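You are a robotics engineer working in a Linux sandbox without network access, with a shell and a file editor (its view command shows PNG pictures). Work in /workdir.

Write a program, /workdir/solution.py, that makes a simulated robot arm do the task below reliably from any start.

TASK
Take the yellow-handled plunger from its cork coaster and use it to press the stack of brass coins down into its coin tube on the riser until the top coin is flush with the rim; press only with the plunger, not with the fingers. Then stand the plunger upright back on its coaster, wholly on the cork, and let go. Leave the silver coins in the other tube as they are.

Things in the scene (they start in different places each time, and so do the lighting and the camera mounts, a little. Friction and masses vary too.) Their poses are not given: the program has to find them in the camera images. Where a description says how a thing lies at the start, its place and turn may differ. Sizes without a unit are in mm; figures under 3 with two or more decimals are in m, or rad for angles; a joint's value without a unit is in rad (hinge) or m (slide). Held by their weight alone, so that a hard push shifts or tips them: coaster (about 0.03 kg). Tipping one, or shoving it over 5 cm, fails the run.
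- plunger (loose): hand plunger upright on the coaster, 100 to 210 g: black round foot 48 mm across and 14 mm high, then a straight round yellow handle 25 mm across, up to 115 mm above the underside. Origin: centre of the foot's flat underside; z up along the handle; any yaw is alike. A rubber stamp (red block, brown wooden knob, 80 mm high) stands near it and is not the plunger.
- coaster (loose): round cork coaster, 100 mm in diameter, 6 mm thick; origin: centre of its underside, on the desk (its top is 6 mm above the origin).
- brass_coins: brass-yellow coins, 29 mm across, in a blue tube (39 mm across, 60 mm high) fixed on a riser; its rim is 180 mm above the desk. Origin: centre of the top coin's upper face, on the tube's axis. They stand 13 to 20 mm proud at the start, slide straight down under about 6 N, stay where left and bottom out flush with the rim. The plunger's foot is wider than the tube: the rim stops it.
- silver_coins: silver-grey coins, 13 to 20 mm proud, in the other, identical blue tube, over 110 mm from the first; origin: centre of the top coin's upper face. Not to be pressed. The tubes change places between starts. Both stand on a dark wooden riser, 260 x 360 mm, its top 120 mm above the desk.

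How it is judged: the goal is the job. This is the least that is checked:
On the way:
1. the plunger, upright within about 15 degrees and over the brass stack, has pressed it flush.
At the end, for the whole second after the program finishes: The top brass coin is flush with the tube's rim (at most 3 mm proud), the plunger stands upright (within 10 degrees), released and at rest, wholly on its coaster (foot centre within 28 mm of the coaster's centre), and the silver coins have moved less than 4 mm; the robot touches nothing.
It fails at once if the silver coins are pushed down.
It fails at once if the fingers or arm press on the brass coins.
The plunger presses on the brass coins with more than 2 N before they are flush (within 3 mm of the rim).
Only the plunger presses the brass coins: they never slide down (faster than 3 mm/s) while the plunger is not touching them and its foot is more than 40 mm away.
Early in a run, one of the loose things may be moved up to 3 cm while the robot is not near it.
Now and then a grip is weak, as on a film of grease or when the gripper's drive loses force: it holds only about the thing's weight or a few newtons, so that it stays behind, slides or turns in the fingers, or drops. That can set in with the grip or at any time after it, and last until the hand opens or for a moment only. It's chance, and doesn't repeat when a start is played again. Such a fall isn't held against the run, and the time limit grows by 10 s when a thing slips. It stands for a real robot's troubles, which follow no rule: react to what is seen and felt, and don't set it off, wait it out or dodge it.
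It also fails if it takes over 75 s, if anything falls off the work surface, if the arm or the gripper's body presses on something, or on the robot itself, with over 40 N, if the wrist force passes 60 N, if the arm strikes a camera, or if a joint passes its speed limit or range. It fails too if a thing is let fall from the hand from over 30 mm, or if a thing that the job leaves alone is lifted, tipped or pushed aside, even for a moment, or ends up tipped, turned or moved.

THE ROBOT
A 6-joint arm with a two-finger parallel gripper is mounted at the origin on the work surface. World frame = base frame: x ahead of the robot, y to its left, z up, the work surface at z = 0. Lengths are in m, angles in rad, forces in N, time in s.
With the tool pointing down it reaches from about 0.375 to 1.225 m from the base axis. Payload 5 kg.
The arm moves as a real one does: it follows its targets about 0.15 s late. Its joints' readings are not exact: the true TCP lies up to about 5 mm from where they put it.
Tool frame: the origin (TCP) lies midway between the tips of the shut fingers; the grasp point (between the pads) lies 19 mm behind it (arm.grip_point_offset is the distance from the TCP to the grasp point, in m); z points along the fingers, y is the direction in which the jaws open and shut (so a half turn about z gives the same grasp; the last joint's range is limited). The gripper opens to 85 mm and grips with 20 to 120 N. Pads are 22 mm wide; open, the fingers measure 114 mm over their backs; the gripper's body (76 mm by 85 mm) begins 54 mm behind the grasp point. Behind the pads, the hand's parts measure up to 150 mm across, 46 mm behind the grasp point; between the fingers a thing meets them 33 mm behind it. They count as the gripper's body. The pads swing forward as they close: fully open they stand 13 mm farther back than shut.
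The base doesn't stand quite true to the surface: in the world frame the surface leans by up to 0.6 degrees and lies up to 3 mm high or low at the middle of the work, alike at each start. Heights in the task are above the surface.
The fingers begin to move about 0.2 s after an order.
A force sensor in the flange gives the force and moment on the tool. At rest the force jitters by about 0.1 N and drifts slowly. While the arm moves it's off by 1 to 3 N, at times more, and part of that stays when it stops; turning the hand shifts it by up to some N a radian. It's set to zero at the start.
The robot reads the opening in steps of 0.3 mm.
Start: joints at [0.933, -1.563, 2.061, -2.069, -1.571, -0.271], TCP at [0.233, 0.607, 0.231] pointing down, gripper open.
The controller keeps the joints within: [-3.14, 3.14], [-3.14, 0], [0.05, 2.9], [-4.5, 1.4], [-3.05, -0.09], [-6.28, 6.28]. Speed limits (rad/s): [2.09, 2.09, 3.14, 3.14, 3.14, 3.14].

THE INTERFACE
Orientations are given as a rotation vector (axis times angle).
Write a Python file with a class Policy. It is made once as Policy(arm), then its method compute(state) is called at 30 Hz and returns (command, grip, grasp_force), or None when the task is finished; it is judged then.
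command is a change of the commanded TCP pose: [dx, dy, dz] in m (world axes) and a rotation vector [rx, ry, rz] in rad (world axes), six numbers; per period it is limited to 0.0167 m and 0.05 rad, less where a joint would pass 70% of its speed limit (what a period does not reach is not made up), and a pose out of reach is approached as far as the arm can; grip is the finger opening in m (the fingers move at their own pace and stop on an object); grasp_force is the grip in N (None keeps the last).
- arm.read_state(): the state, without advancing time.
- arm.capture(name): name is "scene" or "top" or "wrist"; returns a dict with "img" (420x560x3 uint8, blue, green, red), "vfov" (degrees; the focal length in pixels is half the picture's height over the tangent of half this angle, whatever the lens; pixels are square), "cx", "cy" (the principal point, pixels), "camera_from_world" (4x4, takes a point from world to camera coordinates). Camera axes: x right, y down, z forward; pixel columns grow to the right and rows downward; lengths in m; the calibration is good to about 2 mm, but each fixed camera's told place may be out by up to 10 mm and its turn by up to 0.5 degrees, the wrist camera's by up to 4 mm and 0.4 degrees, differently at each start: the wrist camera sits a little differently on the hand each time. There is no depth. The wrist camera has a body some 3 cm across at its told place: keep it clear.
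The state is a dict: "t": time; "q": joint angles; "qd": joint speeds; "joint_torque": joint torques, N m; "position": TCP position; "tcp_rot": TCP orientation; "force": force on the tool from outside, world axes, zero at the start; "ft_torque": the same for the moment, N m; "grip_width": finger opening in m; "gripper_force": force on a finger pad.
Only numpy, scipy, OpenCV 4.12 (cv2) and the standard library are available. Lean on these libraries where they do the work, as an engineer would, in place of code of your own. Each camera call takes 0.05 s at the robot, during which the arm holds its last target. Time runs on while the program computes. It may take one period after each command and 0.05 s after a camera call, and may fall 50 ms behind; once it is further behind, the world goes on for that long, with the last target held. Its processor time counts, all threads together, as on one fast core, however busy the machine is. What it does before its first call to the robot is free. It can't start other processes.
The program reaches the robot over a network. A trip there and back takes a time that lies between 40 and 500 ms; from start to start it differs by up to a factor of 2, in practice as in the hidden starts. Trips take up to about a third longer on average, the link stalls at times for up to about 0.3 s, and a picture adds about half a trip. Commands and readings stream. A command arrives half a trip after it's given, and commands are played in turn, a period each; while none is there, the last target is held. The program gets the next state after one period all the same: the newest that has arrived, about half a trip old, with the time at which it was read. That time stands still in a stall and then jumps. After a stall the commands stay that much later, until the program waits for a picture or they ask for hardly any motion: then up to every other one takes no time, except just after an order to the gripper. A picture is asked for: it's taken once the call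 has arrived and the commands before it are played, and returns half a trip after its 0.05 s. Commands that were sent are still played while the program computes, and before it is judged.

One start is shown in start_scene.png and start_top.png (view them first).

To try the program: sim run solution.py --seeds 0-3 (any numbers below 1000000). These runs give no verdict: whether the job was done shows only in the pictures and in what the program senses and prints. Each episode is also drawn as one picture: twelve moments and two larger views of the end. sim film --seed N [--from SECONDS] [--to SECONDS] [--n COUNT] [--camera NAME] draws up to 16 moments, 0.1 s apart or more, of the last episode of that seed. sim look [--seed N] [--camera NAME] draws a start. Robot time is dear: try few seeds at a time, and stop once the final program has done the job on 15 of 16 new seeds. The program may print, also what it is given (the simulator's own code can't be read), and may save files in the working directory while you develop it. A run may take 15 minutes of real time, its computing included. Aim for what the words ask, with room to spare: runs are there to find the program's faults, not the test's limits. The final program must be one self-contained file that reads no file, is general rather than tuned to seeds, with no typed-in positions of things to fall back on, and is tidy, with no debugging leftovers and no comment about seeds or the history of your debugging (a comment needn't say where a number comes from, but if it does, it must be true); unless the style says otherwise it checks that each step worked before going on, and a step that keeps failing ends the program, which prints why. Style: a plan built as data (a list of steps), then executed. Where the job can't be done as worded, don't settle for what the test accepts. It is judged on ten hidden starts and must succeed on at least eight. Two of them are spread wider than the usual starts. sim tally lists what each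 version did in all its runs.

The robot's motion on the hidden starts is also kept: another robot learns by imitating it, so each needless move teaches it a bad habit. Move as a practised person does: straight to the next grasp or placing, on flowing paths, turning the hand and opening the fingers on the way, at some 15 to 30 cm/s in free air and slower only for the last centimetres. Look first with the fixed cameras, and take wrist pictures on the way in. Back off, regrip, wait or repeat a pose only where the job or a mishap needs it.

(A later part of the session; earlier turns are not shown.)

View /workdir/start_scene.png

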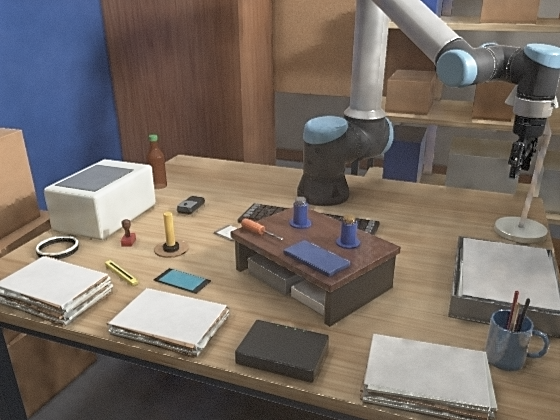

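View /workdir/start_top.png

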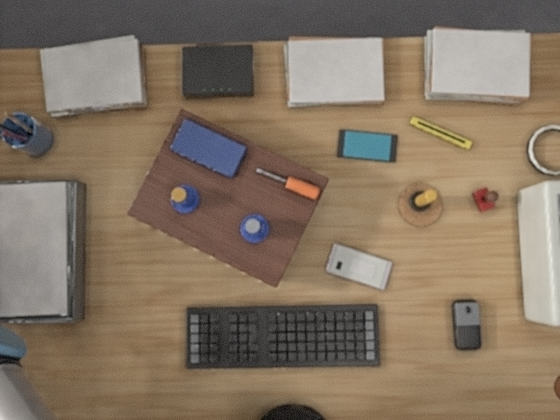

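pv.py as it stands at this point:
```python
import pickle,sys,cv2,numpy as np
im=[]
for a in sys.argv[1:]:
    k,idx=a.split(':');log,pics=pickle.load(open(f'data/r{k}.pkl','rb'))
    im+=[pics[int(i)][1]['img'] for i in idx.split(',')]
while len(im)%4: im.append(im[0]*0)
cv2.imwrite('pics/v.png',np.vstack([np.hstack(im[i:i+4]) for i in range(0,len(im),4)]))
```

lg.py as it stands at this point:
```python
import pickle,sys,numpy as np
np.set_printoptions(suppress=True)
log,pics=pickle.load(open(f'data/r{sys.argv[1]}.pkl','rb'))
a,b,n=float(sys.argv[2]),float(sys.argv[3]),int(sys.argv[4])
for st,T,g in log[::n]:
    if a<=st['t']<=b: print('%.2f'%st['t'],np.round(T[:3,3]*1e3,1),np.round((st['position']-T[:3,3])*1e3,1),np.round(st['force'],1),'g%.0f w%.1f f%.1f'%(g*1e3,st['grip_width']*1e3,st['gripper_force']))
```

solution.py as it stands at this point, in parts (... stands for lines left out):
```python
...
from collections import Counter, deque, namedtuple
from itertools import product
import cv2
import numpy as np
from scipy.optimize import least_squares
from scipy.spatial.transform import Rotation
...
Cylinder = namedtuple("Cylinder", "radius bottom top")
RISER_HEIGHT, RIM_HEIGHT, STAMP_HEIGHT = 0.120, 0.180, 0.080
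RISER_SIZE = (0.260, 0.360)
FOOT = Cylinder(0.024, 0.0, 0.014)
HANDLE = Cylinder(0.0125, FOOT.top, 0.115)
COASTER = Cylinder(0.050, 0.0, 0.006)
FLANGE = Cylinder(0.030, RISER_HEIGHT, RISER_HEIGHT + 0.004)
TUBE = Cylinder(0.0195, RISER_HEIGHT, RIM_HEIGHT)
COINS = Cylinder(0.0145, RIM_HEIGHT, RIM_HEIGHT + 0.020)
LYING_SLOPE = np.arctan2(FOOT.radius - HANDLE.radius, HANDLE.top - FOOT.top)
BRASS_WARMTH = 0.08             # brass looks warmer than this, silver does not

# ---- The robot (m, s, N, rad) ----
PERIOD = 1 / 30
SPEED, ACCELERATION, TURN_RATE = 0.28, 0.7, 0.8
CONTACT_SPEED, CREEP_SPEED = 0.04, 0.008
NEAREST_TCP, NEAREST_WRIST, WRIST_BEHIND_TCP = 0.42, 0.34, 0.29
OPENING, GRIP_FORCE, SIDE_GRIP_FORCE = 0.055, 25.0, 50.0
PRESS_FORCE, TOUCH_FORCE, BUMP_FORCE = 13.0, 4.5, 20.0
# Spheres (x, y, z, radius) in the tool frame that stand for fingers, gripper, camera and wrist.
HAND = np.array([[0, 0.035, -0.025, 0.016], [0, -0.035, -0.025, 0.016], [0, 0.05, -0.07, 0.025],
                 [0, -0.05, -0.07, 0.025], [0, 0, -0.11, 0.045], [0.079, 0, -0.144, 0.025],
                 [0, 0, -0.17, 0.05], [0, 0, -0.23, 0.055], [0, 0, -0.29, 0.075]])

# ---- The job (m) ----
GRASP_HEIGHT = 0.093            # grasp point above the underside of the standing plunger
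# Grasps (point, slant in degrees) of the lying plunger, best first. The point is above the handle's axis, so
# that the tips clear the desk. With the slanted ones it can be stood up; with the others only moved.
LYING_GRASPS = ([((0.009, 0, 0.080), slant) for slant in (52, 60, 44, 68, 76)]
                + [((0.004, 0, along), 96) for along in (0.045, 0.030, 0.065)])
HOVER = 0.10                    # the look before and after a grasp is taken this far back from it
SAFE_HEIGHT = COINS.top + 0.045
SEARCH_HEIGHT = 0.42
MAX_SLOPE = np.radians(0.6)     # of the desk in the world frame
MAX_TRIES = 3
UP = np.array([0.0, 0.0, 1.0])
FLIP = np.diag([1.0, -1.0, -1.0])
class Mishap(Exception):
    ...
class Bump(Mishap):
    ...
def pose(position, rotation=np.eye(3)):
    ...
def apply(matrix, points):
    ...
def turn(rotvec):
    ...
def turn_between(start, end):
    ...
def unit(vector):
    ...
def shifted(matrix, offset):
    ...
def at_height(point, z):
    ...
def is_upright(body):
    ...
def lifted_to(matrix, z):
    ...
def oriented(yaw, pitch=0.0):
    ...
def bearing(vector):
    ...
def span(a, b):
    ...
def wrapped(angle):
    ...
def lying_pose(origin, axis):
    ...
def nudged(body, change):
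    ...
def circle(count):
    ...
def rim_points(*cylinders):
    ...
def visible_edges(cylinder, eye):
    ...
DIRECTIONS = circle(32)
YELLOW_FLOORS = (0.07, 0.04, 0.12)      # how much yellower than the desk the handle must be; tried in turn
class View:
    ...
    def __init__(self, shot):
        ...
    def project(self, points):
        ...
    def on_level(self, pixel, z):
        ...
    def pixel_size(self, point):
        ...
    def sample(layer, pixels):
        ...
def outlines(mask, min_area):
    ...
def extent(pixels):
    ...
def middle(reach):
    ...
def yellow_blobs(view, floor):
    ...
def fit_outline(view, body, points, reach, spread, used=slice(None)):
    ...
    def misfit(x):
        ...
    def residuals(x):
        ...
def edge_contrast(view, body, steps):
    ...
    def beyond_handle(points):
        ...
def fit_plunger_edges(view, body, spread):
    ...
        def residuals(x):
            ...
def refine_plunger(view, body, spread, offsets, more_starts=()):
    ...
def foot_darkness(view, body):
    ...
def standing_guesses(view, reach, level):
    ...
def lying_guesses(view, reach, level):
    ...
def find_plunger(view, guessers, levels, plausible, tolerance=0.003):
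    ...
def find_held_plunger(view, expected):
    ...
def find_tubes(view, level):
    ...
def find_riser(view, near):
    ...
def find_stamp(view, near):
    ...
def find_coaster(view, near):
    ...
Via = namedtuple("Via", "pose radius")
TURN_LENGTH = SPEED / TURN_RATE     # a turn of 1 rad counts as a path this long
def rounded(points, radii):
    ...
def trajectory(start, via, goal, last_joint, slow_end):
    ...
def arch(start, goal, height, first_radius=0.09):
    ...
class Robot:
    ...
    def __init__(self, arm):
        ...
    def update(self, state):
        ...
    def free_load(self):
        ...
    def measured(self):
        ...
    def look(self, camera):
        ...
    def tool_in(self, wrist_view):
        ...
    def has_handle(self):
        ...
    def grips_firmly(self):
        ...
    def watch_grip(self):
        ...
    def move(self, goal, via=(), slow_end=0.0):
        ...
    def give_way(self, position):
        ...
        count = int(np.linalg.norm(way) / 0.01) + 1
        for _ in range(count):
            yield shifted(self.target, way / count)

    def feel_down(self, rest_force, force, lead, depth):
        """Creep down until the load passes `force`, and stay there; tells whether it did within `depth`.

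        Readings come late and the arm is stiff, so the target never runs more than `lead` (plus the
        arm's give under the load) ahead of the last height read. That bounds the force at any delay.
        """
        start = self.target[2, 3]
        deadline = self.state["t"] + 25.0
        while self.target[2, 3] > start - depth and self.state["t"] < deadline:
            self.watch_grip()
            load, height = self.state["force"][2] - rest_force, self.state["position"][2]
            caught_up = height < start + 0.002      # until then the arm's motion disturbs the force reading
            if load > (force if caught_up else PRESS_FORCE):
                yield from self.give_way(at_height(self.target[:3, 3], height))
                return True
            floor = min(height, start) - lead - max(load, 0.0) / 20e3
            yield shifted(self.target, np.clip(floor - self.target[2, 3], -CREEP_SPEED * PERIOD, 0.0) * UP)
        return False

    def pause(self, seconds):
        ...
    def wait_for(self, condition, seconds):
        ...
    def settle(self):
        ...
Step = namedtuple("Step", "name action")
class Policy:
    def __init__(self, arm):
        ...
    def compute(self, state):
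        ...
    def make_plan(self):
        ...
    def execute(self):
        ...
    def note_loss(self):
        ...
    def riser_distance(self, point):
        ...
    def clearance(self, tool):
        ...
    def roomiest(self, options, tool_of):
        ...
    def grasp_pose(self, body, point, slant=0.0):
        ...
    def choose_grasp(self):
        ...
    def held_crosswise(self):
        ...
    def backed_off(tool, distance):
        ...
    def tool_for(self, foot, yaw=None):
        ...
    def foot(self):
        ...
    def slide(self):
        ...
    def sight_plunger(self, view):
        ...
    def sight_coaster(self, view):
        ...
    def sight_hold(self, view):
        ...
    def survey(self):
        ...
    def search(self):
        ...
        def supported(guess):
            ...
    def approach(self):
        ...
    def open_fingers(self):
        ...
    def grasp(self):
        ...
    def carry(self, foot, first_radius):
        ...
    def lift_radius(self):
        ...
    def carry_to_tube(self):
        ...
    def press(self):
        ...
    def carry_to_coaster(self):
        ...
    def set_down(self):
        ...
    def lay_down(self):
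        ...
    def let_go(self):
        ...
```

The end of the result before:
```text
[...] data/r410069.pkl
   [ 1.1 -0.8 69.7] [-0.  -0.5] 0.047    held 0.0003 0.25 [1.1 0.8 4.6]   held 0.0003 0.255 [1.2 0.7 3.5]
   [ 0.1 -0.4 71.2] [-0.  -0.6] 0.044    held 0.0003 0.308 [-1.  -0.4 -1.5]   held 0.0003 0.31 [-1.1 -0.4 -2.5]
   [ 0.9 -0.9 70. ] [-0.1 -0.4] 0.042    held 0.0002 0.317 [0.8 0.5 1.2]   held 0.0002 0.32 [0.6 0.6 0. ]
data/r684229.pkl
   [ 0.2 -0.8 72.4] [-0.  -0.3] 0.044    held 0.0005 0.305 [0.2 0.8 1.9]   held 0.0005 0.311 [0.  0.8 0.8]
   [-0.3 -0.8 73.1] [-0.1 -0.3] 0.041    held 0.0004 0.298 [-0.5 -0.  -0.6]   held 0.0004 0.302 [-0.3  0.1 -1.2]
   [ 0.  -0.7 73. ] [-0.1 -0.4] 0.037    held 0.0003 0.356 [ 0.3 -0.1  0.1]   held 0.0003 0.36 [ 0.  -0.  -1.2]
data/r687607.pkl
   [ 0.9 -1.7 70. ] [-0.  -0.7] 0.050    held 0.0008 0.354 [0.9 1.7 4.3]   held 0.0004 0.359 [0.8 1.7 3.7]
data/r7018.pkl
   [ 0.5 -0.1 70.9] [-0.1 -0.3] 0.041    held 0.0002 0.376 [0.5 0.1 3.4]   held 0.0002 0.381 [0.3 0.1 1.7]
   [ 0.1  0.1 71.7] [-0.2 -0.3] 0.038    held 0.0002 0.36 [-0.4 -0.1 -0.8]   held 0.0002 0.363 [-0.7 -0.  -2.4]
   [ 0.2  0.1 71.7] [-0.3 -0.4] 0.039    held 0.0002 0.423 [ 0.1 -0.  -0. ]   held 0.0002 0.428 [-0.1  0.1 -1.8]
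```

```bash
cd /workdir; sed -i 's/^GRASP_HEIGHT = 0.093/GRASP_HEIGHT = 0.096/' solution.py
cat solution.py harness.py drop.py | sed 's/AT0/32/; s/ATN/1/' > dev.py; sim run dev.py --seeds 8 | grep -v -E "cand|held|score"
cat > slack.py <<'E'
    def inject(s,st,out):
        if not hasattr(s,'_m'): s._m=0
        if s._m==0 and s.robot.carrying and not s.pressed and s.foot()[2]<0.1935+s.desk and span(s.foot(),s.brass)<0.005: s._m=1; print('slack')
        if s._m==1 and out[1]>0.04: s._m=2
        if s._m==1: return out[0],0.0258,out[2]
        return out
E
cat solution.py harness.py slack.py > dev.py; sim run dev.py --seeds 9-10 | grep -v -E "cand|score"
```

```text
seed 8: ran (49.13 s, 0.49 s of it while the program computed)
  peaks (forces smoothed over 0.04 s; joint_speed as a share of its limit): {'wrist_N': 25.16, 'joint_speed': 0.33}
  printed:
    /workdir/data/r687607.pkl
    drop at 32
       [(array([0.5216, 0.2963, 0.    ]), np.float32(-0.019291688)), (array([0.485 , 0.1399, 0.    ]), np.float32(0.31366706))] [ 0.4393 -0.2982  0.0061] [ 0.4537 -0.4209  0.0267]
      0.7 s  done: find the things
       plunger [ 0.4375 -0.2948 -0.0015] [-0.0043  0.0197  0.9998]
       coaster [ 0.4515 -0.2868 -0.0015]
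      5.2 s  done: reach over the plunger
       hold [ 0.7 -1.7 73.7] [-0.  -0.6]
       coaster [ 0.4455 -0.2878  0.0021]
      7.1 s  done: grasp the plunger
      8.9 s  mishap (carry the plunger to the brass coins): the plunger slipped out of the fingers
     10.5 s  done: find the fallen plunger
       plunger [ 0.5605 -0.0025  0.0204] [-0.4927 -0.8683 -0.0575]
     13.6 s  done: reach over the plunger
       hold [60.  -1.2 38.5] [-45.2  -1. ]
     19.1 s  done: grasp the plunger
       hold [60.5 -1.1 35.8] [-47.8  -1.1]
       coaster [ 0.4465 -0.3158  0.0021]
     24.4 s  done: carry the plunger to the coaster
       touch 0.0031747732274538254
     27.4 s  done: stand the plunger on the cork
       plunger [ 0.4474 -0.3165  0.0042] [-0.0144  0.0046  0.9999]
       coaster [ 0.4455 -0.3158  0.0021]
     29.2 s  done: let go and withdraw
       plunger [ 0.4463 -0.3177 -0.0024] [-0.0071  0.0129  0.9999]
     32.2 s  done: reach over the plunger
       hold [ 0.7 -1.6 73. ] [-0.  -0.8]
     34.0 s  done: grasp the plunger
       hold [ 1.2 -1.6 72.3] [-0.1 -0.7]
     37.2 s  done: carry the plunger to the brass coins
       stop 0.003728679536696311 0.008718075066612905
     40.5 s  done: press the coins flush
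       hold [ 0.7 -1.6 73. ] [-0.1 -0.7]
       coaster [ 0.4445 -0.3108  0.0021]
     44.0 s  done: carry the plunger to the coaster
       touch -6.771933466441504e-05
     45.9 s  done: stand the plunger on the cork
       plunger [ 0.4446 -0.3109  0.0002] [-0.0117  0.0028  0.9999]
       coaster [ 0.4435 -0.3178  0.0021]
     47.6 s  done: let go and withdraw
    The brass coins are flush and the plunger stands on its coaster.
seed 8 drawn, picture: /workdir/pics/film_14_8.png
1 run
seed 9: ran (31.87 s, 0.4 s of it while the program computed)
  peaks (forces smoothed over 0.04 s; joint_speed as a share of its limit): {'wrist_N': 14.88, 'joint_speed': 0.29}
  printed:
    /workdir/data/r158894.pkl
       [(array([0.494 , 0.3157, 0.    ]), np.float32(-0.0064412183)), (array([0.5607, 0.1518, 0.    ]), np.float32(0.3125337))] [ 0.6329 -0.2329  0.0061] [ 0.6465 -0.3787  0.0267]
      0.6 s  done: find the things
       plunger [ 0.6232 -0.2385  0.0003] [-0.0046  0.0068  1.    ]
       coaster [ 0.6172 -0.2435  0.0003]
      4.9 s  done: reach over the plunger
       held 0.0004 0.288 [ 0.6 -0.6  5. ]
       held 0.0003 0.293 [ 0.2 -0.6  2.8]
       hold [ 0.6  0.6 72.3] [-0.  -0.2]
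       coaster [ 0.6182 -0.2435  0.0053]
      6.7 s  done: grasp the plunger
       held 0.0003 0.305 [-2.3  0.5 -6.1]
       held 0.0002 0.306 [-2.3  0.5 -6.3]
       hold [-1.7  0.1 78.4] [-0.1  0. ]
      9.6 s  done: carry the plunger to the brass coins
    slack
       stop -0.02659720886496547 0.010186484842662942
       held 0.0012 0.242 [ 0.2  0.4 26.6]
       held 0.0008 0.237 [-0.1  0.3 26. ]
       hold [-1.5 -0.3 51.7] [-0.   0.1]
     20.9 s  mishap (press the coins flush): the coins are flush, but the grip gave way and is renewed
     21.4 s  done: open the fingers
       held 0.0002 0.295 [ 0.3 -0.3  0.5]
       held 0.0002 0.298 [ 0.1 -0.1 -0.7]
       hold [ 0.3  0.3 76.8] [-0.1 -0.1]
     22.8 s  done: grasp the plunger
       held 0.0005 0.308 [ 0.1  0.3 -0.5]
       held 0.0003 0.312 [-0.1  0.2 -1.4]
       hold [ 0.4 -0.  77.3] [-0.1  0.2]
       coaster [ 0.6172 -0.2425  0.0053]
     26.1 s  done: carry the plunger to the coaster
       touch -0.0017701896506361475
     28.8 s  done: stand the plunger on the cork
       plunger [ 0.6168 -0.2422  0.0025] [-0.0054  0.0126  0.9999]
       coaster [ 0.6172 -0.2425  0.0053]
     30.4 s  done: let go and withdraw
    The brass coins are flush and the plunger stands on its coaster.
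seed 10: ran (31.57 s, 0.33 s of it while the program computed)
  peaks (forces smoothed over 0.04 s; joint_speed as a share of its limit): {'wrist_N': 15.98, 'joint_speed': 0.33}
  printed:
    /workdir/data/r338666.pkl
       [(array([0.5803, 0.2741, 0.    ]), np.float32(-0.025199667)), (array([0.5456, 0.1365, 0.    ]), np.float32(0.30669832))] [ 0.5487 -0.314   0.0061] [ 0.5359 -0.4312  0.0267]
      0.6 s  done: find the things
       plunger [ 0.5476 -0.3179 -0.0015] [-0.0018  0.0097  1.    ]
       coaster [ 0.5476 -0.3139 -0.0015]
      5.3 s  done: reach over the plunger
       held 0.0008 0.378 [-0.1  3.3  1.9]
       held 0.0004 0.381 [-0.1  3.3  1.4]
       hold [-0.1 -3.3 75.4] [-0.  -0.4]
       coaster [ 0.5486 -0.3129  0.0004]
      7.2 s  done: grasp the plunger
       held 0.0008 0.352 [-0.4  1.  -3.4]
       held 0.0004 0.351 [-0.5  1.  -3.8]
       hold [-0.5 -4.3 78.8] [-0.  0.]
     10.3 s  done: carry the plunger to the brass coins
    slack
       stop -0.021602189184931286 0.010683437444312025
       held 0.0014 0.278 [-1.3  0.4 21.8]
       held 0.0009 0.322 [-1.   0.2 26. ]
       hold [-1.5 -4.5 52.8] [4.6 0. ]
     20.8 s  mishap (press the coins flush): the coins are flush, but the grip gave way and is renewed
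     21.3 s  done: open the fingers
       held 0.0004 0.347 [ 1.6  3.3 -2.7]
       held 0.0003 0.348 [ 1.5  3.3 -2.4]
       hold [ 1.6 -3.3 80. ] [ 0.  -0.5]
     22.7 s  done: grasp the plunger
       held 0.0004 0.428 [ 0.1 -0.   0.1]
       held 0.0003 0.428 [ 0.1 -0.  -0.6]
       hold [ 1.7 -3.3 79.9] [-0.  -0.5]
       coaster [ 0.5476 -0.3139  0.0004]
     26.1 s  done: carry the plunger to the coaster
       touch -0.0006609440399724248
     28.4 s  done: stand the plunger on the cork
       plunger [ 0.547  -0.3137 -0.0015] [-0.0032  0.0092  1.    ]
       coaster [ 0.5476 -0.3129  0.0004]
     30.1 s  done: let go and withdraw
    The brass coins are flush and the plunger stands on its coaster.
seed 9 drawn, picture: /workdir/pics/film_16_9.png
seed 10 drawn, picture: /workdir/pics/film_16_10.png
2 run
```

```bash
cd /workdir; python3 pv.py 158894:2,3,4,5 338666:2,3,4,5 687607:3,7,8,11; python3 lg.py 158894 6.5 9.6 3;python3 lg.py 158894 10.5 22 9
```

View /workdir/pics/v.png

```text
6.86 [ 623.2 -238.5   81.1] [ 0.2 -0.  -3.3] [-0.   1.3  2.3] g0 w24.4 f24.6
6.96 [ 623.2 -238.5   91.4] [  0.2  -0.  -13.6] [0.1 0.9 2.2] g0 w24.4 f24.6
7.05 [ 623.2 -238.5  108.6] [  0.2  -0.  -30.8] [ 0.7  1.1 -0.3] g0 w24.4 f24.5
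7.15 [ 623.2 -238.5  132.8] [ -0.1   0.1 -54.1] [ 0.2  0.4 -2.6] g0 w24.4 f24.6
7.27 [ 623.2 -238.5  160.5] [ -0.3   0.2 -76.2] [-0.1  0.9 -3.6] g0 w24.4 f24.6
7.35 [ 623.2 -238.5  188.3] [ -0.3   0.2 -94.9] [-0.2  0.9 -2.7] g0 w24.4 f24.6
7.46 [ 623.2 -238.5  216.1] [  -0.2    0.1 -103.8] [-0.3  1.3 -2.6] g0 w24.4 f24.6
7.56 [ 623.  -237.7  242.8] [   0.3   -0.9 -106.9] [-1.1  0.9 -2.3] g0 w24.4 f24.6
7.66 [ 622.3 -232.8  266.1] [   1.2   -5.8 -103.7] [-0.9  0.3 -1.4] g0 w24.4 f24.6
7.76 [ 620.8 -223.6  285.1] [  2.8 -15.1 -95.2] [-0.2  1.4 -2.1] g0 w24.4 f24.6
7.87 [ 618.8 -210.3  299.4] [  4.9 -28.2 -79.8] [-0.1  0.9 -3.4] g0 w24.4 f24.6
7.97 [ 616.  -192.8  309.3] [  7.3 -43.4 -64.1] [ 0.5  0.1 -1.5] g0 w24.4 f24.6
8.07 [ 612.6 -170.7  315.1] [  9.8 -59.6 -47.6] [ 1.1  0.4 -0.7] g0 w24.4 f24.6
8.16 [ 608.6 -145.3  316.6] [ 12.3 -76.1 -32.3] [ 0.7  0.2 -1.1] g0 w24.4 f24.6
8.27 [ 604.3 -117.8  316.6] [ 14.2 -88.4 -17.2] [ 1.2 -0.6 -1.3] g0 w24.4 f24.7
8.37 [600.  -90.4 316.6] [ 15.7 -97.6  -7.8] [ 0.1 -0.2 -1.2] g0 w24.7 f13.3
8.47 [595.7 -62.9 316.6] [  16.5 -102.8   -2.7] [ 0.1  0.2 -1. ] g0 w24.4 f27.9
8.56 [591.5 -35.5 316.6] [  17.2 -107.    -0.9] [-0.1  0.2 -1. ] g0 w24.4 f27.9
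8.67 [587.2  -8.  316.6] [  17.  -105.3   -0.3] [ 0.3  0.7 -1.7] g0 w24.4 f27.9
8.77 [582.9  19.5 316.6] [  17.  -105.6   -0. ] [-0.6  1.4 -1.3] g0 w24.4 f27.9
8.86 [578.7  46.5 316.6] [  17.3 -107.4   -0.1] [ 1.1 -0.  -2.3] g0 w24.4 f27.9
8.94 [575.3  68.  316.6] [  17.1 -106.1   -0.1] [ 0.   1.3 -2.4] g0 w24.4 f27.9
9.06 [573.   82.8 316.6] [ 14.4 -88.9  -0.1] [-0.6  0.6 -2.9] g0 w24.4 f27.9
9.17 [571.8  90.5 316.6] [ 11.  -67.1  -0.1] [ 0.   2.1 -1.7] g0 w24.4 f27.9
9.27 [571.2  93.1 316.5] [  7.6 -44.7  -0. ] [-0.8  1.2 -1.7] g0 w24.4 f27.9
10.78 [547.8 151.9 269.8] [ 0.  -0.3 15.5] [-0.3  0.5 -2.2] g0 w24.4 f27.9
11.08 [547.8 151.9 266.2] [0.1 0.  6.5] [-1.4  0.9  3.9] g0 w24.4 f28.5
11.38 [547.8 151.9 265.6] [0.  0.  1.5] [-0.4  0.7  0.2] g0 w25.9 f0.1
11.67 [547.8 151.9 264.4] [0.  0.  1.6] [-0.5  0.8  0.3] g0 w25.9 f0.1
11.97 [547.8 151.9 263. ] [0.  0.  1.6] [-0.3  0.4  0.2] g0 w25.9 f0.1
12.27 [547.8 151.9 261.8] [0.  0.  1.5] [-0.4  0.8  0.3] g0 w25.9 f0.1
12.58 [547.8 151.9 260.7] [0.  0.  1.6] [-0.1  0.7  0.4] g0 w25.9 f0.1
12.88 [547.8 151.9 259.4] [0.  0.  1.6] [-0.3  0.7  0.4] g0 w25.9 f0.1
13.18 [547.8 151.9 258.1] [0.  0.  1.6] [-0.4  0.4  0.3] g0 w25.9 f0.1
13.47 [547.8 151.9 256.9] [0.  0.  1.6] [-0.4  0.8  0.2] g0 w25.9 f0.1
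13.78 [547.8 151.9 255.6] [0.  0.  1.6] [-0.4  0.9  0.3] g0 w25.9 f0.1
14.07 [547.8 151.9 254.4] [0.  0.  1.6] [-0.3  0.6  0.4] g0 w25.9 f0.1
14.38 [547.8 151.9 253.2] [0.  0.  1.6] [-0.   0.9  0. ] g0 w25.9 f0.1
14.66 [547.8 151.9 251.9] [0.  0.  1.6] [-0.3  0.4  0.1] g0 w25.9 f0.1
14.97 [547.8 151.9 250.6] [0.  0.  1.6] [-0.1  0.9  0.3] g0 w25.9 f0.1
15.28 [547.8 151.9 249.2] [ 0.1 -0.   1.6] [0.2 0.8 0.5] g0 w25.9 f0.1
15.58 [547.8 151.9 247.9] [0.  0.  1.6] [-0.2  1.   0.3] g0 w25.9 f0.0
15.88 [547.8 151.9 246.7] [0.1 0.  1.6] [0.2 0.8 0.9] g0 w25.9 f0.0
16.18 [547.8 151.9 245.5] [0.2 0.  1.7] [-0.5  0.8  3.3] g0 w25.9 f0.0
16.47 [547.8 151.9 244.3] [0.2 0.  1.7] [-0.4  0.9  3.3] g0 w25.9 f0.0
16.77 [547.8 151.9 243.2] [0.2 0.  1.7] [-0.8  0.4  3.3] g0 w25.9 f0.0
17.08 [547.8 151.9 242. ] [0.2 0.  1.8] [-0.5  0.7  3.5] g0 w25.9 f0.0
17.37 [547.8 151.9 241. ] [0.2 0.  1.7] [-0.4  0.4  3.2] g0 w25.9 f0.0
17.67 [547.8 151.9 239.8] [ 0.2 -0.   1.8] [-0.7  0.7  3.6] g0 w25.9 f0.0
17.95 [547.8 151.9 238.6] [0.2 0.  1.8] [-0.2  0.9  3.5] g0 w25.9 f0.0
18.28 [547.8 151.9 237.3] [0.2 0.  1.8] [-0.5  1.   3.5] g0 w25.9 f0.0
18.58 [547.8 151.9 236.2] [0.2 0.  1.8] [-0.5  1.   3.4] g0 w25.9 f0.0
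18.86 [547.8 151.9 235.1] [0.2 0.  1.7] [-0.8  1.2  3.3] g0 w25.9 f0.0
19.18 [547.8 151.9 233.8] [0.2 0.  1.8] [-0.5  0.4  3.7] g0 w25.9 f0.0
19.48 [547.8 151.9 232.6] [0.2 0.  1.8] [-0.2  1.   3.4] g0 w25.9 f0.0
19.77 [547.8 151.9 231.5] [0.2 0.  1.7] [-0.4  0.6  3.2] g0 w25.9 f0.0
20.07 [547.8 151.9 230.3] [ 0.4 -0.   1.9] [-1.1  0.7  7. ] g0 w25.9 f0.0
20.38 [547.8 151.9 229.4] [0.6 0.  2. ] [-1.4  0.8  8.9] g0 w25.9 f0.0
21.08 [547.8 151.9 231. ] [-0.1  0.  -0.1] [-0.1  0.7 -1.3] g55 w25.9 f0.0
21.36 [547.8 151.9 231. ] [-0.1  0.  -0.1] [-0.1  0.7  0. ] g55 w27.3 f0.0
21.68 [547.8 150.5 253.3] [  0.    1.4 -22.2] [ 0.3  0.9 -0.3] g55 w55.0 f0.0
21.98 [547.8 150.3 256.6] [  0.    0.7 -10.8] [-0.5  0.9  0.4] g0 w55.0 f0.0
```

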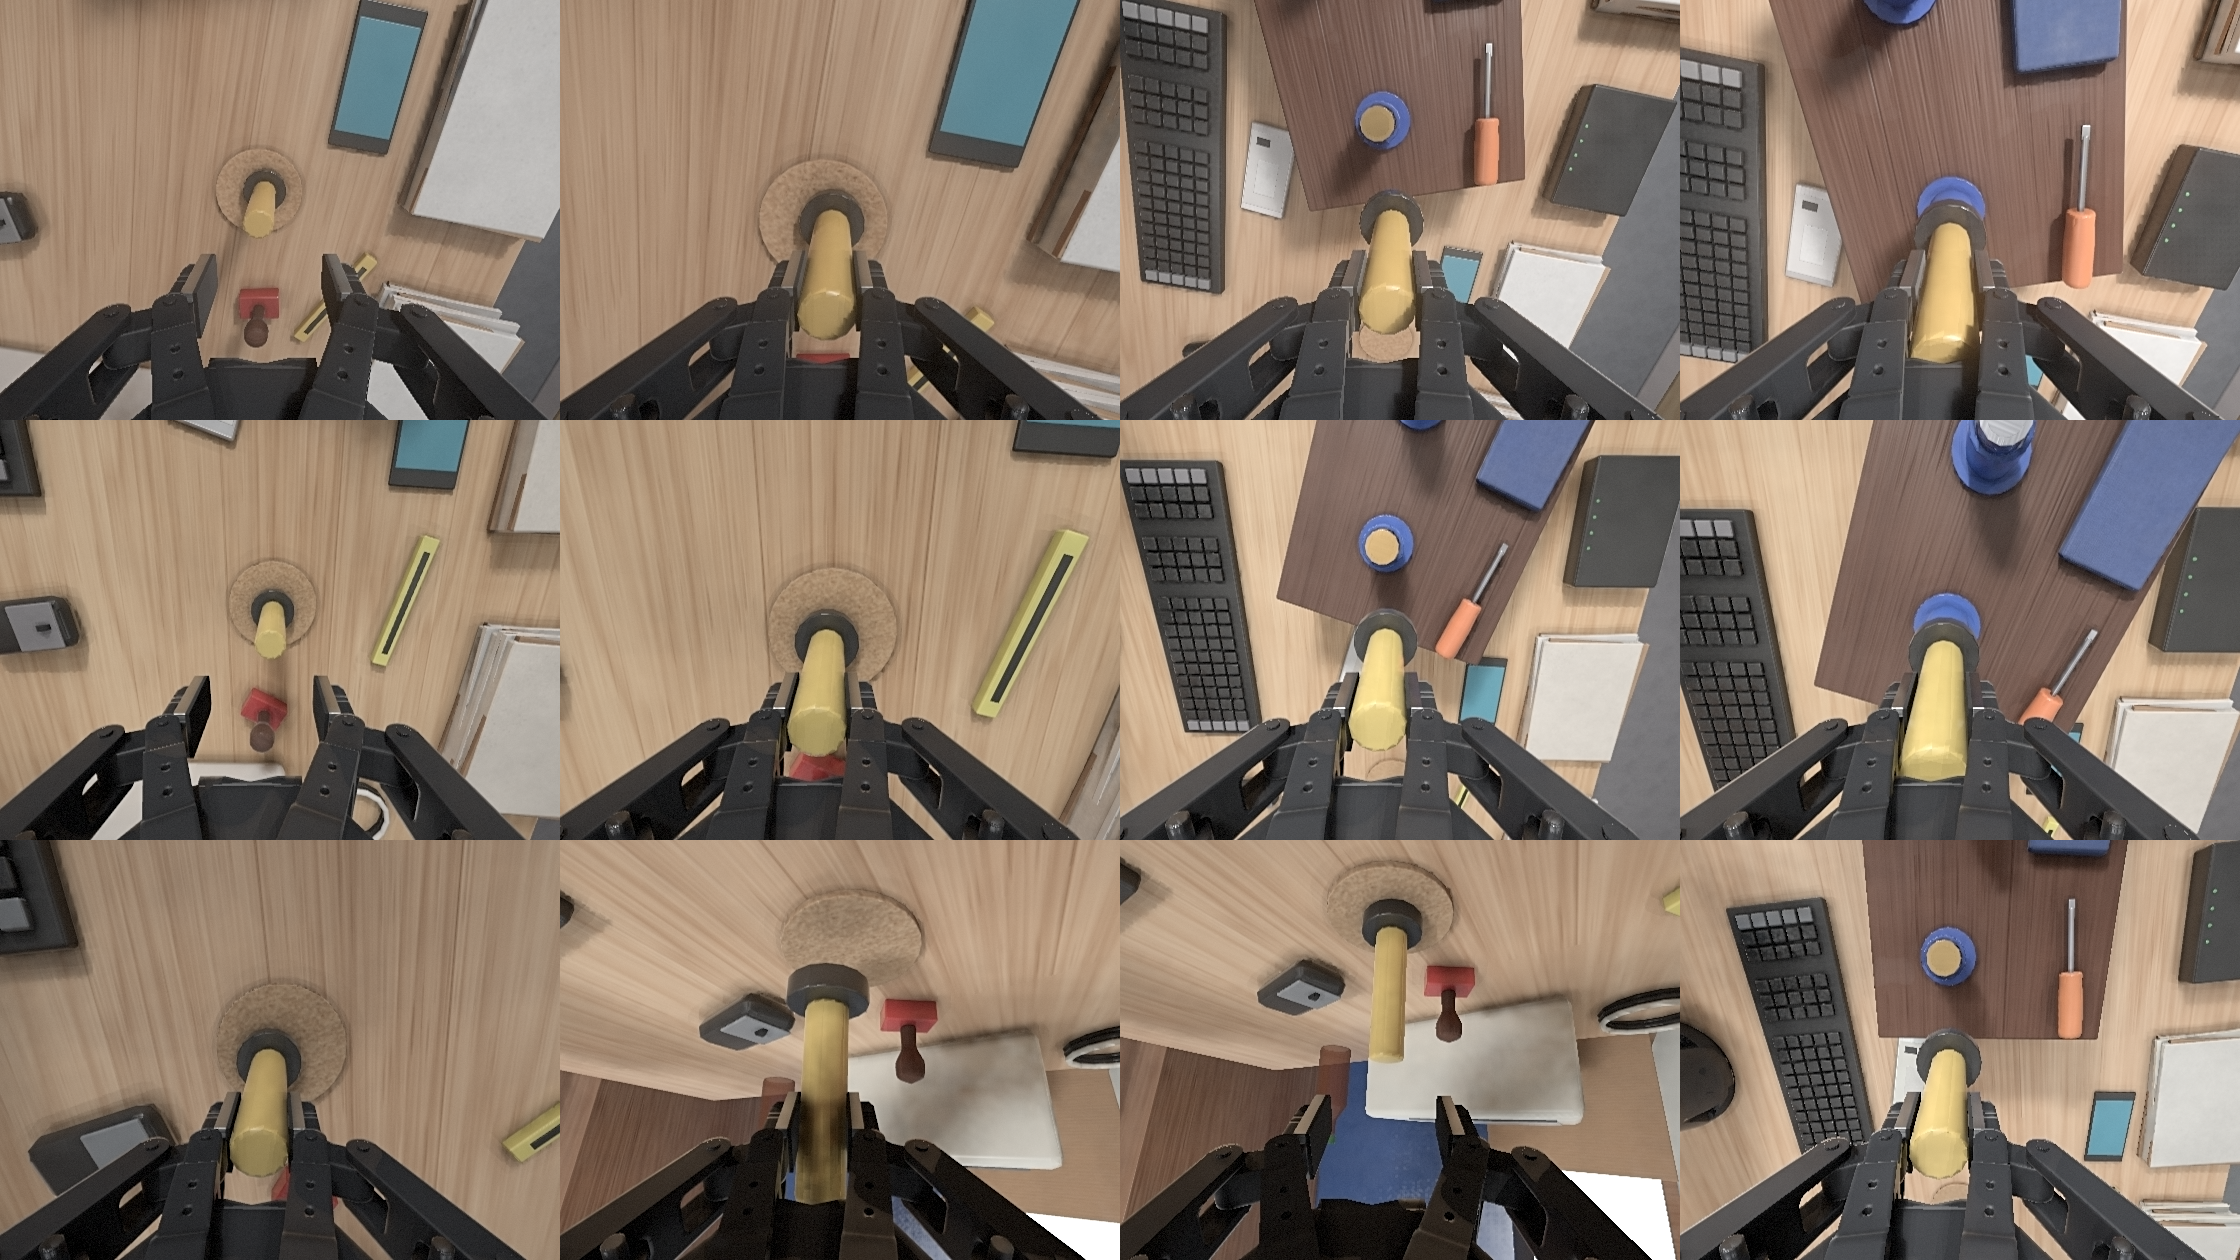

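```bash
cd /workdir; python3 lg.py 338666 7 10.2 1 | awk '{print $1,$NF,$(NF-1)}' | tr '\n' ';'; python3 - <<'E'
s=open('solution.py').read()
a='''            yield shifted(self.target, np.clip(floor - self.target[2, 3], -CREEP_SPEED * PERIOD, 0.0) * UP)
'''
assert a in s
s=s.replace(a,'''            speed = np.clip((self.target[2, 3] - floor) / PERIOD, *CREEP_SPEEDS)
            yield shifted(self.target, -speed * PERIOD * UP)
''').replace("CONTACT_SPEED, CREEP_SPEED = 0.04, 0.008","CONTACT_SPEED, CREEP_SPEEDS = 0.04, (0.0005, 0.008)")
s=s.replace('''so the target never runs more than `lead` (plus the
        arm's give under the load) ahead of the last height read. That bounds the force at any delay.''','''so the target all but stops when it is `lead` (plus
        the arm's give under the load) ahead of the last height read. That keeps the force low at any delay.''')
open('solution.py','w').write(s)
E
cat > stay.py <<'E'
    def inject(s,st,out):
        if not hasattr(s,'_n'): s._n=0; s._len=9+int(s._f[15:-4])%6; print('slack ticks',s._len)
        if s._n or s.robot.carrying: s._n+=1
        if 0<s._n<s._len: return out[0],0.0258,out[2]
        return out
E
cat solution.py harness.py stay.py > dev.py; sim run dev.py --seeds 11-12 | grep -v -E "cand|score|held"
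cat > cr.py <<'E'
    def choose_grasp(s):
        global LYING_GRASPS
        keep=LYING_GRASPS
        if not getattr(s,'_laid',0): LYING_GRASPS=keep[5:]
        try: return _P.choose_grasp(s)
        finally: LYING_GRASPS=keep
    def lay_down(s):
        s._laid=1; yield from _P.lay_down(s)
E
cat solution.py harness.py drop.py cr.py | sed 's/AT0/35/; s/ATN/40/' > dev.py; sim run dev.py --seeds 13-14 | grep -v -E "score|held"
```

```text
7.30 f26.2 w24.4;7.33 f26.2 w24.4;7.35 f26.2 w24.4;7.39 f26.2 w24.4;7.42 f26.2 w24.4;7.45 f26.2 w24.4;7.48 f26.2 w24.4;7.52 f26.2 w24.4;7.57 f26.1 w24.4;7.60 f26.1 w24.4;7.63 f26.1 w24.4;7.67 f26.1 w24.4;7.68 f26.1 w24.4;7.72 f26.1 w24.4;7.77 f26.1 w24.4;7.78 f26.1 w24.4;7.79 f26.1 w24.4;7.86 f26.1 w24.4;7.90 f26.1 w24.4;7.92 f26.1 w24.4;7.96 f26.1 w24.4;7.99 f26.1 w24.4;8.03 f26.1 w24.4;8.07 f26.1 w24.4;8.10 f26.1 w24.4;8.13 f26.1 w24.4;8.14 f26.1 w24.4;8.18 f26.1 w24.4;8.23 f24.7 w24.4;8.26 f25.3 w24.4;8.30 f25.2 w24.4;8.33 f15.6 w24.7;8.33 f15.6 w24.7;8.37 f13.1 w24.7;8.43 f28.4 w24.4;8.47 f28.4 w24.4;8.49 f28.4 w24.4;8.53 f28.4 w24.4;8.56 f28.4 w24.4;8.59 f28.4 w24.4;8.62 f28.4 w24.4;8.66 f28.4 w24.4;8.70 f28.4 w24.4;8.73 f28.4 w24.4;8.75 f28.4 w24.4;8.78 f28.4 w24.4;8.82 f28.4 w24.4;8.87 f28.4 w24.4;8.90 f28.4 w24.4;8.93 f28.4 w24.4;8.97 f28.4 w24.4;8.98 f28.4 w24.4;9.02 f28.4 w24.4;9.07 f28.4 w24.4;9.08 f28.4 w24.4;9.12 f28.4 w24.4;9.17 f28.4 w24.4;9.19 f28.4 w24.4;9.22 f28.4 w24.4;9.24 f28.4 w24.4;9.28 f28.4 w24.4;9.33 f28.4 w24.4;9.37 f28.4 w24.4;9.40 f28.4 w24.4;9.43 f28.4 w24.4;9.47 f28.4 w24.4;9.49 f28.4 w24.4;9.53 f28.4 w24.4;9.53 f28.4 w24.4;9.57 f28.4 w24.4;9.63 f28.4 w24.4;9.67 f28.4 w24.4;9.69 f28.4 w24.4;9.72 f28.4 w24.4;9.73 f28.4 w24.4;9.77 f28.4 w24.4;9.83 f28.4 w24.4;9.87 f28.4 w24.4;9.90 f28.4 w24.4;9.93 f28.4 w24.4;9.97 f28.4 w24.4;seed 11: ran (28.92 s, 0.29 s of it while the program computed)
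  peaks (forces smoothed over 0.04 s; joint_speed as a share of its limit): {'wrist_N': 22.0, 'joint_speed': 0.32}
  printed:
    /workdir/data/r599785.pkl
    slack ticks 10
       [(array([0.3729, 0.2824, 0.    ]), np.float32(9.100922e-05)), (array([0.4189, 0.141 , 0.    ]), np.float32(0.31574878))] [ 0.5195 -0.2983  0.0061] [ 0.5403 -0.4348  0.0267]
      0.5 s  done: find the things
       plunger [ 0.5313 -0.3033  0.0004] [-0.0134  0.0091  0.9999]
       coaster [ 0.5333 -0.3013  0.0004]
      5.0 s  done: reach over the plunger
       hold [-0.   0.  77.2] [-0.1 -0.1]
       coaster [ 0.5333 -0.3033  0.0004]
      6.7 s  done: grasp the plunger
      7.8 s  mishap (carry the plunger to the brass coins): the plunger slipped out of the fingers
      9.4 s  done: find the fallen plunger
       plunger [ 0.5311 -0.3031 -0.0013] [-0.011   0.0012  0.9999]
     11.3 s  done: reach over the plunger
       hold [ 0.   0.1 75.5] [-0.1 -0.2]
     12.9 s  done: grasp the plunger
       hold [-0.7  0.3 76.4] [-0.1 -0.4]
     16.1 s  done: carry the plunger to the brass coins
       stop 0.0006576400412922623 0.008999419898429105
     19.8 s  done: press the coins flush
       hold [-0.6  0.2 77.3] [-0.2 -0.3]
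       coaster [ 0.5333 -0.3013  0.0004]
     23.2 s  done: carry the plunger to the coaster
       touch -0.0015127722962212514
     26.0 s  done: stand the plunger on the cork
       plunger [ 0.5331 -0.3005  0.001 ] [-0.0112  0.004   0.9999]
       coaster [ 0.5333 -0.3023  0.0004]
     27.5 s  done: let go and withdraw
    The brass coins are flush and the plunger stands on its coaster.
seed 12: ran (34.62 s, 0.42 s of it while the program computed)
  peaks (forces smoothed over 0.04 s; joint_speed as a share of its limit): {'wrist_N': 20.88, 'joint_speed': 0.28}
  printed:
    /workdir/data/r852028.pkl
    slack ticks 13
       [(array([0.5259, 0.3055, 0.    ]), np.float32(-0.011200499)), (array([0.5487, 0.1778, 0.    ]), np.float32(0.30298424))] [ 0.621  -0.1725  0.006 ] [ 0.6178 -0.3157  0.0267]
      0.6 s  done: find the things
       plunger [ 0.6186 -0.1804  0.002 ] [0.0008 0.012  0.9999]
       coaster [ 0.6266 -0.1864  0.002 ]
      4.8 s  done: reach over the plunger
       hold [ 0.7 -1.1 73.6] [-0.1 -0.3]
       coaster [ 0.6276 -0.1854  0.0058]
      6.6 s  done: grasp the plunger
      7.9 s  mishap (carry the plunger to the brass coins): the plunger slipped out of the fingers
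      9.4 s  done: find the fallen plunger
       plunger [ 0.6153 -0.1803  0.004 ] [-0.001   0.0164  0.9999]
     11.4 s  done: reach over the plunger
       hold [ 0.4 -1.  75.5] [-0.1 -0.3]
     13.1 s  done: grasp the plunger
     14.2 s  mishap (carry the plunger to the brass coins): the plunger slipped out of the fingers
     15.9 s  done: find the fallen plunger
       plunger [ 0.6103 -0.1821  0.0034] [-0.001   0.0161  0.9999]
     17.8 s  done: reach over the plunger
       hold [ 0.4 -1.  75.2] [-0.1 -0.3]
     19.5 s  done: grasp the plunger
       hold [ 0.1 -1.1 75.6] [-0.2 -0.3]
     22.3 s  done: carry the plunger to the brass coins
       stop 0.0008261964186257187 0.007390019862374457
     25.8 s  done: press the coins flush
       hold [ 0.3 -1.4 75.9] [-0.3 -0.1]
       coaster [ 0.6266 -0.1854  0.0058]
     28.9 s  done: carry the plunger to the coaster
       touch -0.0009590758620170586
     31.4 s  done: stand the plunger on the cork
       plunger [ 0.626 -0.186  0.002] [0.0007 0.0113 0.9999]
       coaster [ 0.6256 -0.1854  0.0058]
     33.2 s  done: let go and withdraw
    The brass coins are flush and the plunger stands on its coaster.
seed 11 drawn, picture: /workdir/pics/film_18_11.png
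seed 12 drawn, picture: /workdir/pics/film_18_12.png
2 run
seed 13: ran (35.32 s, 0.32 s of it while the program computed)
  peaks (forces smoothed over 0.04 s; joint_speed as a share of its limit): {'wrist_N': 3.38, 'joint_speed': 0.29}
  printed:
    /workdir/data/r110640.pkl
    drop at 35
       cand [ 0.586 -0.144  0.006] [-0.  0.  1.] 0.0022 1.0
       [(array([0.57  , 0.1323, 0.    ]), np.float32(-0.012372006)), (array([0.5304, 0.2789, 0.    ]), np.float32(0.2875217))] [ 0.5863 -0.1439  0.006 ] [ 0.6114 -0.2778  0.0267]
      0.5 s  done: find the things
       cand [ 0.575 -0.146  0.006] [-0.  0.  1.] 0.0006 1.0
       plunger [ 0.5764 -0.1469  0.0025] [-0.0033 -0.0008  1.    ]
       coaster [ 0.5794 -0.1429  0.0025]
      4.4 s  done: reach over the plunger
       hold [-0.   0.4 74.2] [-0.1  0.1]
       coaster [ 0.5794 -0.1419  0.0056]
      6.1 s  done: grasp the plunger
      8.1 s  mishap (carry the plunger to the brass coins): the plunger slipped out of the fingers
       cand [ 0.678 -0.406  0.026] [ 0.35  0.93 -0.11] 0.0018 0.0
       cand [ 0.715 -0.283  0.031] [-0.25 -0.96 -0.11] 0.0022 0.61
       cand [ 0.494 -0.067  0.023] [-0.99 -0.04 -0.11] 0.0035 1.0
       cand [ 0.368 -0.065  0.023] [ 0.99 -0.05 -0.11] 0.0044 0.0
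      9.6 s  done: find the fallen plunger
       cand [ 0.732 -0.261  0.059] [-0.28 -0.95 -0.11] 0.0056 0.0
       cand [ 0.732 -0.261  0.059] [-0.28 -0.95 -0.11] 0.0055 0.0
     12.7 s  mishap (reach over the plunger): the plunger is not where it should be
       cand [ 0.727 -0.266  0.033] [-0.27 -0.96 -0.11] 0.0092 0.0
       cand [ 0.691 -0.39   0.032] [ 0.29  0.95 -0.11] 0.0087 0.04
       cand [ 0.729 -0.249  0.034] [-0.3  -0.95 -0.11] 0.0113 0.0
       cand [ 0.686 -0.385  0.032] [ 0.33  0.94 -0.12] 0.0093 0.0
       cand [ 0.443 -0.054  0.003] [-0.  0.  1.] 0.0078 0.0
       cand [ 0.487 -0.064  0.023] [-0.99 -0.07 -0.12] 0.0047 1.0
       cand [ 0.367 -0.071  0.022] [ 0.99  0.04 -0.11] 0.0067 0.0
       cand [ 0.729 -0.248  0.034] [-0.3  -0.95 -0.11] 0.0118 0.0
       cand [ 0.686 -0.386  0.033] [ 0.34  0.93 -0.12] 0.0098 0.0
       cand [ 0.441 -0.053  0.003] [-0.  0.  1.] 0.0085 0.12
       cand [ 0.489 -0.065  0.023] [-0.99 -0.04 -0.12] 0.0033 1.0
       cand [ 0.366 -0.069  0.022] [ 0.99  0.01 -0.11] 0.0052 0.0
       cand [ 0.686 -0.387  0.031] [ 0.33  0.94 -0.12] 0.0062 0.0
       cand [ 0.725 -0.263  0.032] [-0.28 -0.95 -0.11] 0.0082 0.0
       cand [ 0.446 -0.055  0.003] [-0.  0.  1.] 0.0059 0.0
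       cand [ 0.482 -0.059  0.022] [-0.98 -0.17 -0.11] 0.0103 0.72
       cand [ 0.685 -0.418  0.03 ] [ 0.31  0.94 -0.11] 0.002 0.0
       cand [ 0.727 -0.297  0.028] [-0.34 -0.93 -0.11] 0.0021 0.17
       cand [ 0.685 -0.419  0.031] [ 0.3   0.95 -0.11] 0.0021 0.0
       cand [ 0.726 -0.298  0.029] [-0.33 -0.94 -0.11] 0.0021 0.12
       cand [ 0.706 -0.375  0.003] [0. 0. 1.] 0.0107 0.06
       cand [ 0.669 -0.433  0.023] [ 0.44  0.89 -0.11] 0.0108 0.0
       cand [ 0.728 -0.32   0.021] [-0.47 -0.87 -0.11] 0.0113 0.08
     20.0 s  mishap (find the fallen plunger): the plunger is not seen
       cand [ 0.727 -0.266  0.033] [-0.27 -0.96 -0.11] 0.0092 0.0
       cand [ 0.691 -0.39   0.032] [ 0.29  0.95 -0.11] 0.0088 0.08
       cand [ 0.729 -0.249  0.034] [-0.29 -0.95 -0.11] 0.0113 0.0
       cand [ 0.686 -0.385  0.032] [ 0.33  0.94 -0.12] 0.0093 0.0
       cand [ 0.443 -0.054  0.003] [-0.  0.  1.] 0.0079 0.0
       cand [ 0.487 -0.066  0.023] [-0.99 -0.05 -0.12] 0.0047 1.0
       cand [ 0.367 -0.07   0.022] [ 0.99  0.02 -0.11] 0.0067 0.0
       cand [ 0.729 -0.248  0.034] [-0.3  -0.95 -0.11] 0.0119 0.0
       cand [ 0.686 -0.386  0.032] [ 0.33  0.94 -0.12] 0.01 0.0
       cand [ 0.441 -0.053  0.003] [-0.  0.  1.] 0.0085 0.12
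       cand [ 0.489 -0.065  0.023] [-0.99 -0.04 -0.12] 0.0033 1.0
       cand [ 0.366 -0.068  0.022] [ 0.99  0.01 -0.11] 0.0053 0.0
       cand [ 0.684 -0.386  0.031] [ 0.34  0.93 -0.12] 0.006 0.0
       cand [ 0.725 -0.261  0.032] [-0.29 -0.95 -0.11] 0.0081 0.0
       cand [ 0.446 -0.055  0.003] [-0.  0.  1.] 0.0058 0.0
       cand [ 0.482 -0.059  0.022] [-0.98 -0.17 -0.11] 0.0105 0.72
       cand [ 0.726 -0.297  0.028] [-0.33 -0.94 -0.11] 0.0022 0.17
       cand [ 0.685 -0.418  0.03 ] [ 0.3   0.95 -0.11] 0.0021 0.0
       cand [ 0.685 -0.419  0.031] [ 0.3   0.95 -0.11] 0.0021 0.0
       cand [ 0.726 -0.298  0.029] [-0.33 -0.94 -0.11] 0.002 0.12
       cand [ 0.701 -0.39   0.003] [0. 0. 1.] 0.0055 0.0
     27.2 s  mishap (find the fallen plunger): the plunger is not seen
       cand [ 0.693 -0.382  0.032] [ 0.3   0.95 -0.11] 0.0119 0.08
       cand [ 0.727 -0.266  0.033] [-0.27 -0.96 -0.11] 0.0092 0.0
       cand [ 0.691 -0.39   0.032] [ 0.29  0.95 -0.11] 0.0088 0.04
       cand [ 0.729 -0.249  0.034] [-0.3  -0.95 -0.11] 0.0113 0.0
       cand [ 0.686 -0.386  0.032] [ 0.33  0.94 -0.12] 0.0093 0.0
       cand [ 0.443 -0.054  0.003] [-0.  0.  1.] 0.0081 0.0
       cand [ 0.488 -0.066  0.023] [-0.99 -0.06 -0.12] 0.0044 1.0
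       cand [ 0.367 -0.07   0.022] [ 0.99  0.02 -0.11] 0.0065 0.0
       cand [ 0.729 -0.247  0.034] [-0.29 -0.95 -0.11] 0.0118 0.0
       cand [ 0.686 -0.385  0.033] [ 0.34  0.93 -0.12] 0.0099 0.0
       cand [ 0.441 -0.053  0.003] [-0.  0.  1.] 0.0085 0.12
       cand [ 0.489 -0.065  0.023] [-0.99 -0.04 -0.12] 0.0033 1.0
       cand [ 0.366 -0.068  0.022] [ 0.99  0.01 -0.11] 0.0053 0.0
       cand [ 0.685 -0.387  0.031] [ 0.33  0.94 -0.12] 0.0059 0.0
       cand [ 0.725 -0.262  0.032] [-0.29 -0.95 -0.11] 0.0079 0.0
       cand [ 0.446 -0.055  0.003] [-0.  0.  1.] 0.0057 0.06
       cand [ 0.482 -0.056  0.022] [-0.98 -0.19 -0.11] 0.0103 0.72
       cand [ 0.685 -0.418  0.03 ] [ 0.31  0.94 -0.11] 0.002 0.0
       cand [ 0.727 -0.297  0.028] [-0.34 -0.93 -0.11] 0.0021 0.17
       cand [ 0.685 -0.419  0.031] [ 0.3   0.95 -0.11] 0.0021 0.0
       cand [ 0.726 -0.298  0.029] [-0.33 -0.94 -0.11] 0.002 0.12
       cand [ 0.672 -0.428  0.023] [ 0.44  0.89 -0.11] 0.009 0.0
       cand [ 0.73  -0.315  0.022] [-0.47 -0.87 -0.11] 0.0095 0.17
     33.9 s  mishap (find the fallen plunger): the plunger is not seen
    Giving up: could not find the fallen plunger in 3 tries: the plunger is not seen.
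seed 14: ran (11.22 s, 0.13 s of it while the program computed)
  peaks (forces smoothed over 0.04 s; joint_speed as a share of its limit): {'wrist_N': 2.38, 'joint_speed': 0.33}
  printed:
    /workdir/data/r88652.pkl
    drop at 47
       cand [ 0.488 -0.215  0.006] [ 0. -0.  1.] 0.0022 1.0
       [(array([0.5229, 0.1996, 0.    ]), np.float32(-0.019300833)), (array([0.5143, 0.3521, 0.    ]), np.float32(0.28828213))] [ 0.4881 -0.2147  0.006 ] [ 0.4636 -0.3475  0.0267]
      0.5 s  done: find the things
       cand [ 0.487 -0.223  0.006] [-0.  0.  1.] 0.0005 1.0
       plunger [ 0.4874 -0.2258 -0.0018] [-0.0007  0.0091  1.    ]
       coaster [ 0.4844 -0.2168 -0.0018]
      4.5 s  done: reach over the plunger
       hold [ 0.9 -0.  72.7] [-0.  -0.2]
       coaster [ 0.4864 -0.2158  0.0029]
      6.1 s  done: grasp the plunger
      8.4 s  mishap (carry the plunger to the brass coins): the plunger slipped out of the fingers
       cand [ 0.63   0.059 -0.   ] [0. 0. 1.] 0.0116 0.35
       cand [0.57  0.057 0.02 ] [ 0.98 -0.14 -0.11] 0.0051 1.0
       cand [0.692 0.042 0.02 ] [-0.99  0.12 -0.11] 0.0062 0.0
       cand [0.566 0.057 0.02 ] [ 0.99 -0.1  -0.12] 0.0023 0.95
       cand [0.691 0.045 0.02 ] [-0.99  0.08 -0.11] 0.0032 0.0
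      9.8 s  done: find the fallen plunger
      9.8 s  mishap (reach over the plunger): there is no room for the hand at the plunger
      9.8 s  mishap (reach over the plunger): there is no room for the hand at the plunger
      9.8 s  mishap (reach over the plunger): there is no room for the hand at the plunger
    Giving up: could not reach over the plunger in 3 tries: there is no room for the hand at the plunger.
seed 13 drawn, picture: /workdir/pics/film_20_13.png
seed 14 drawn, picture: /workdir/pics/film_20_14.png
2 run
```

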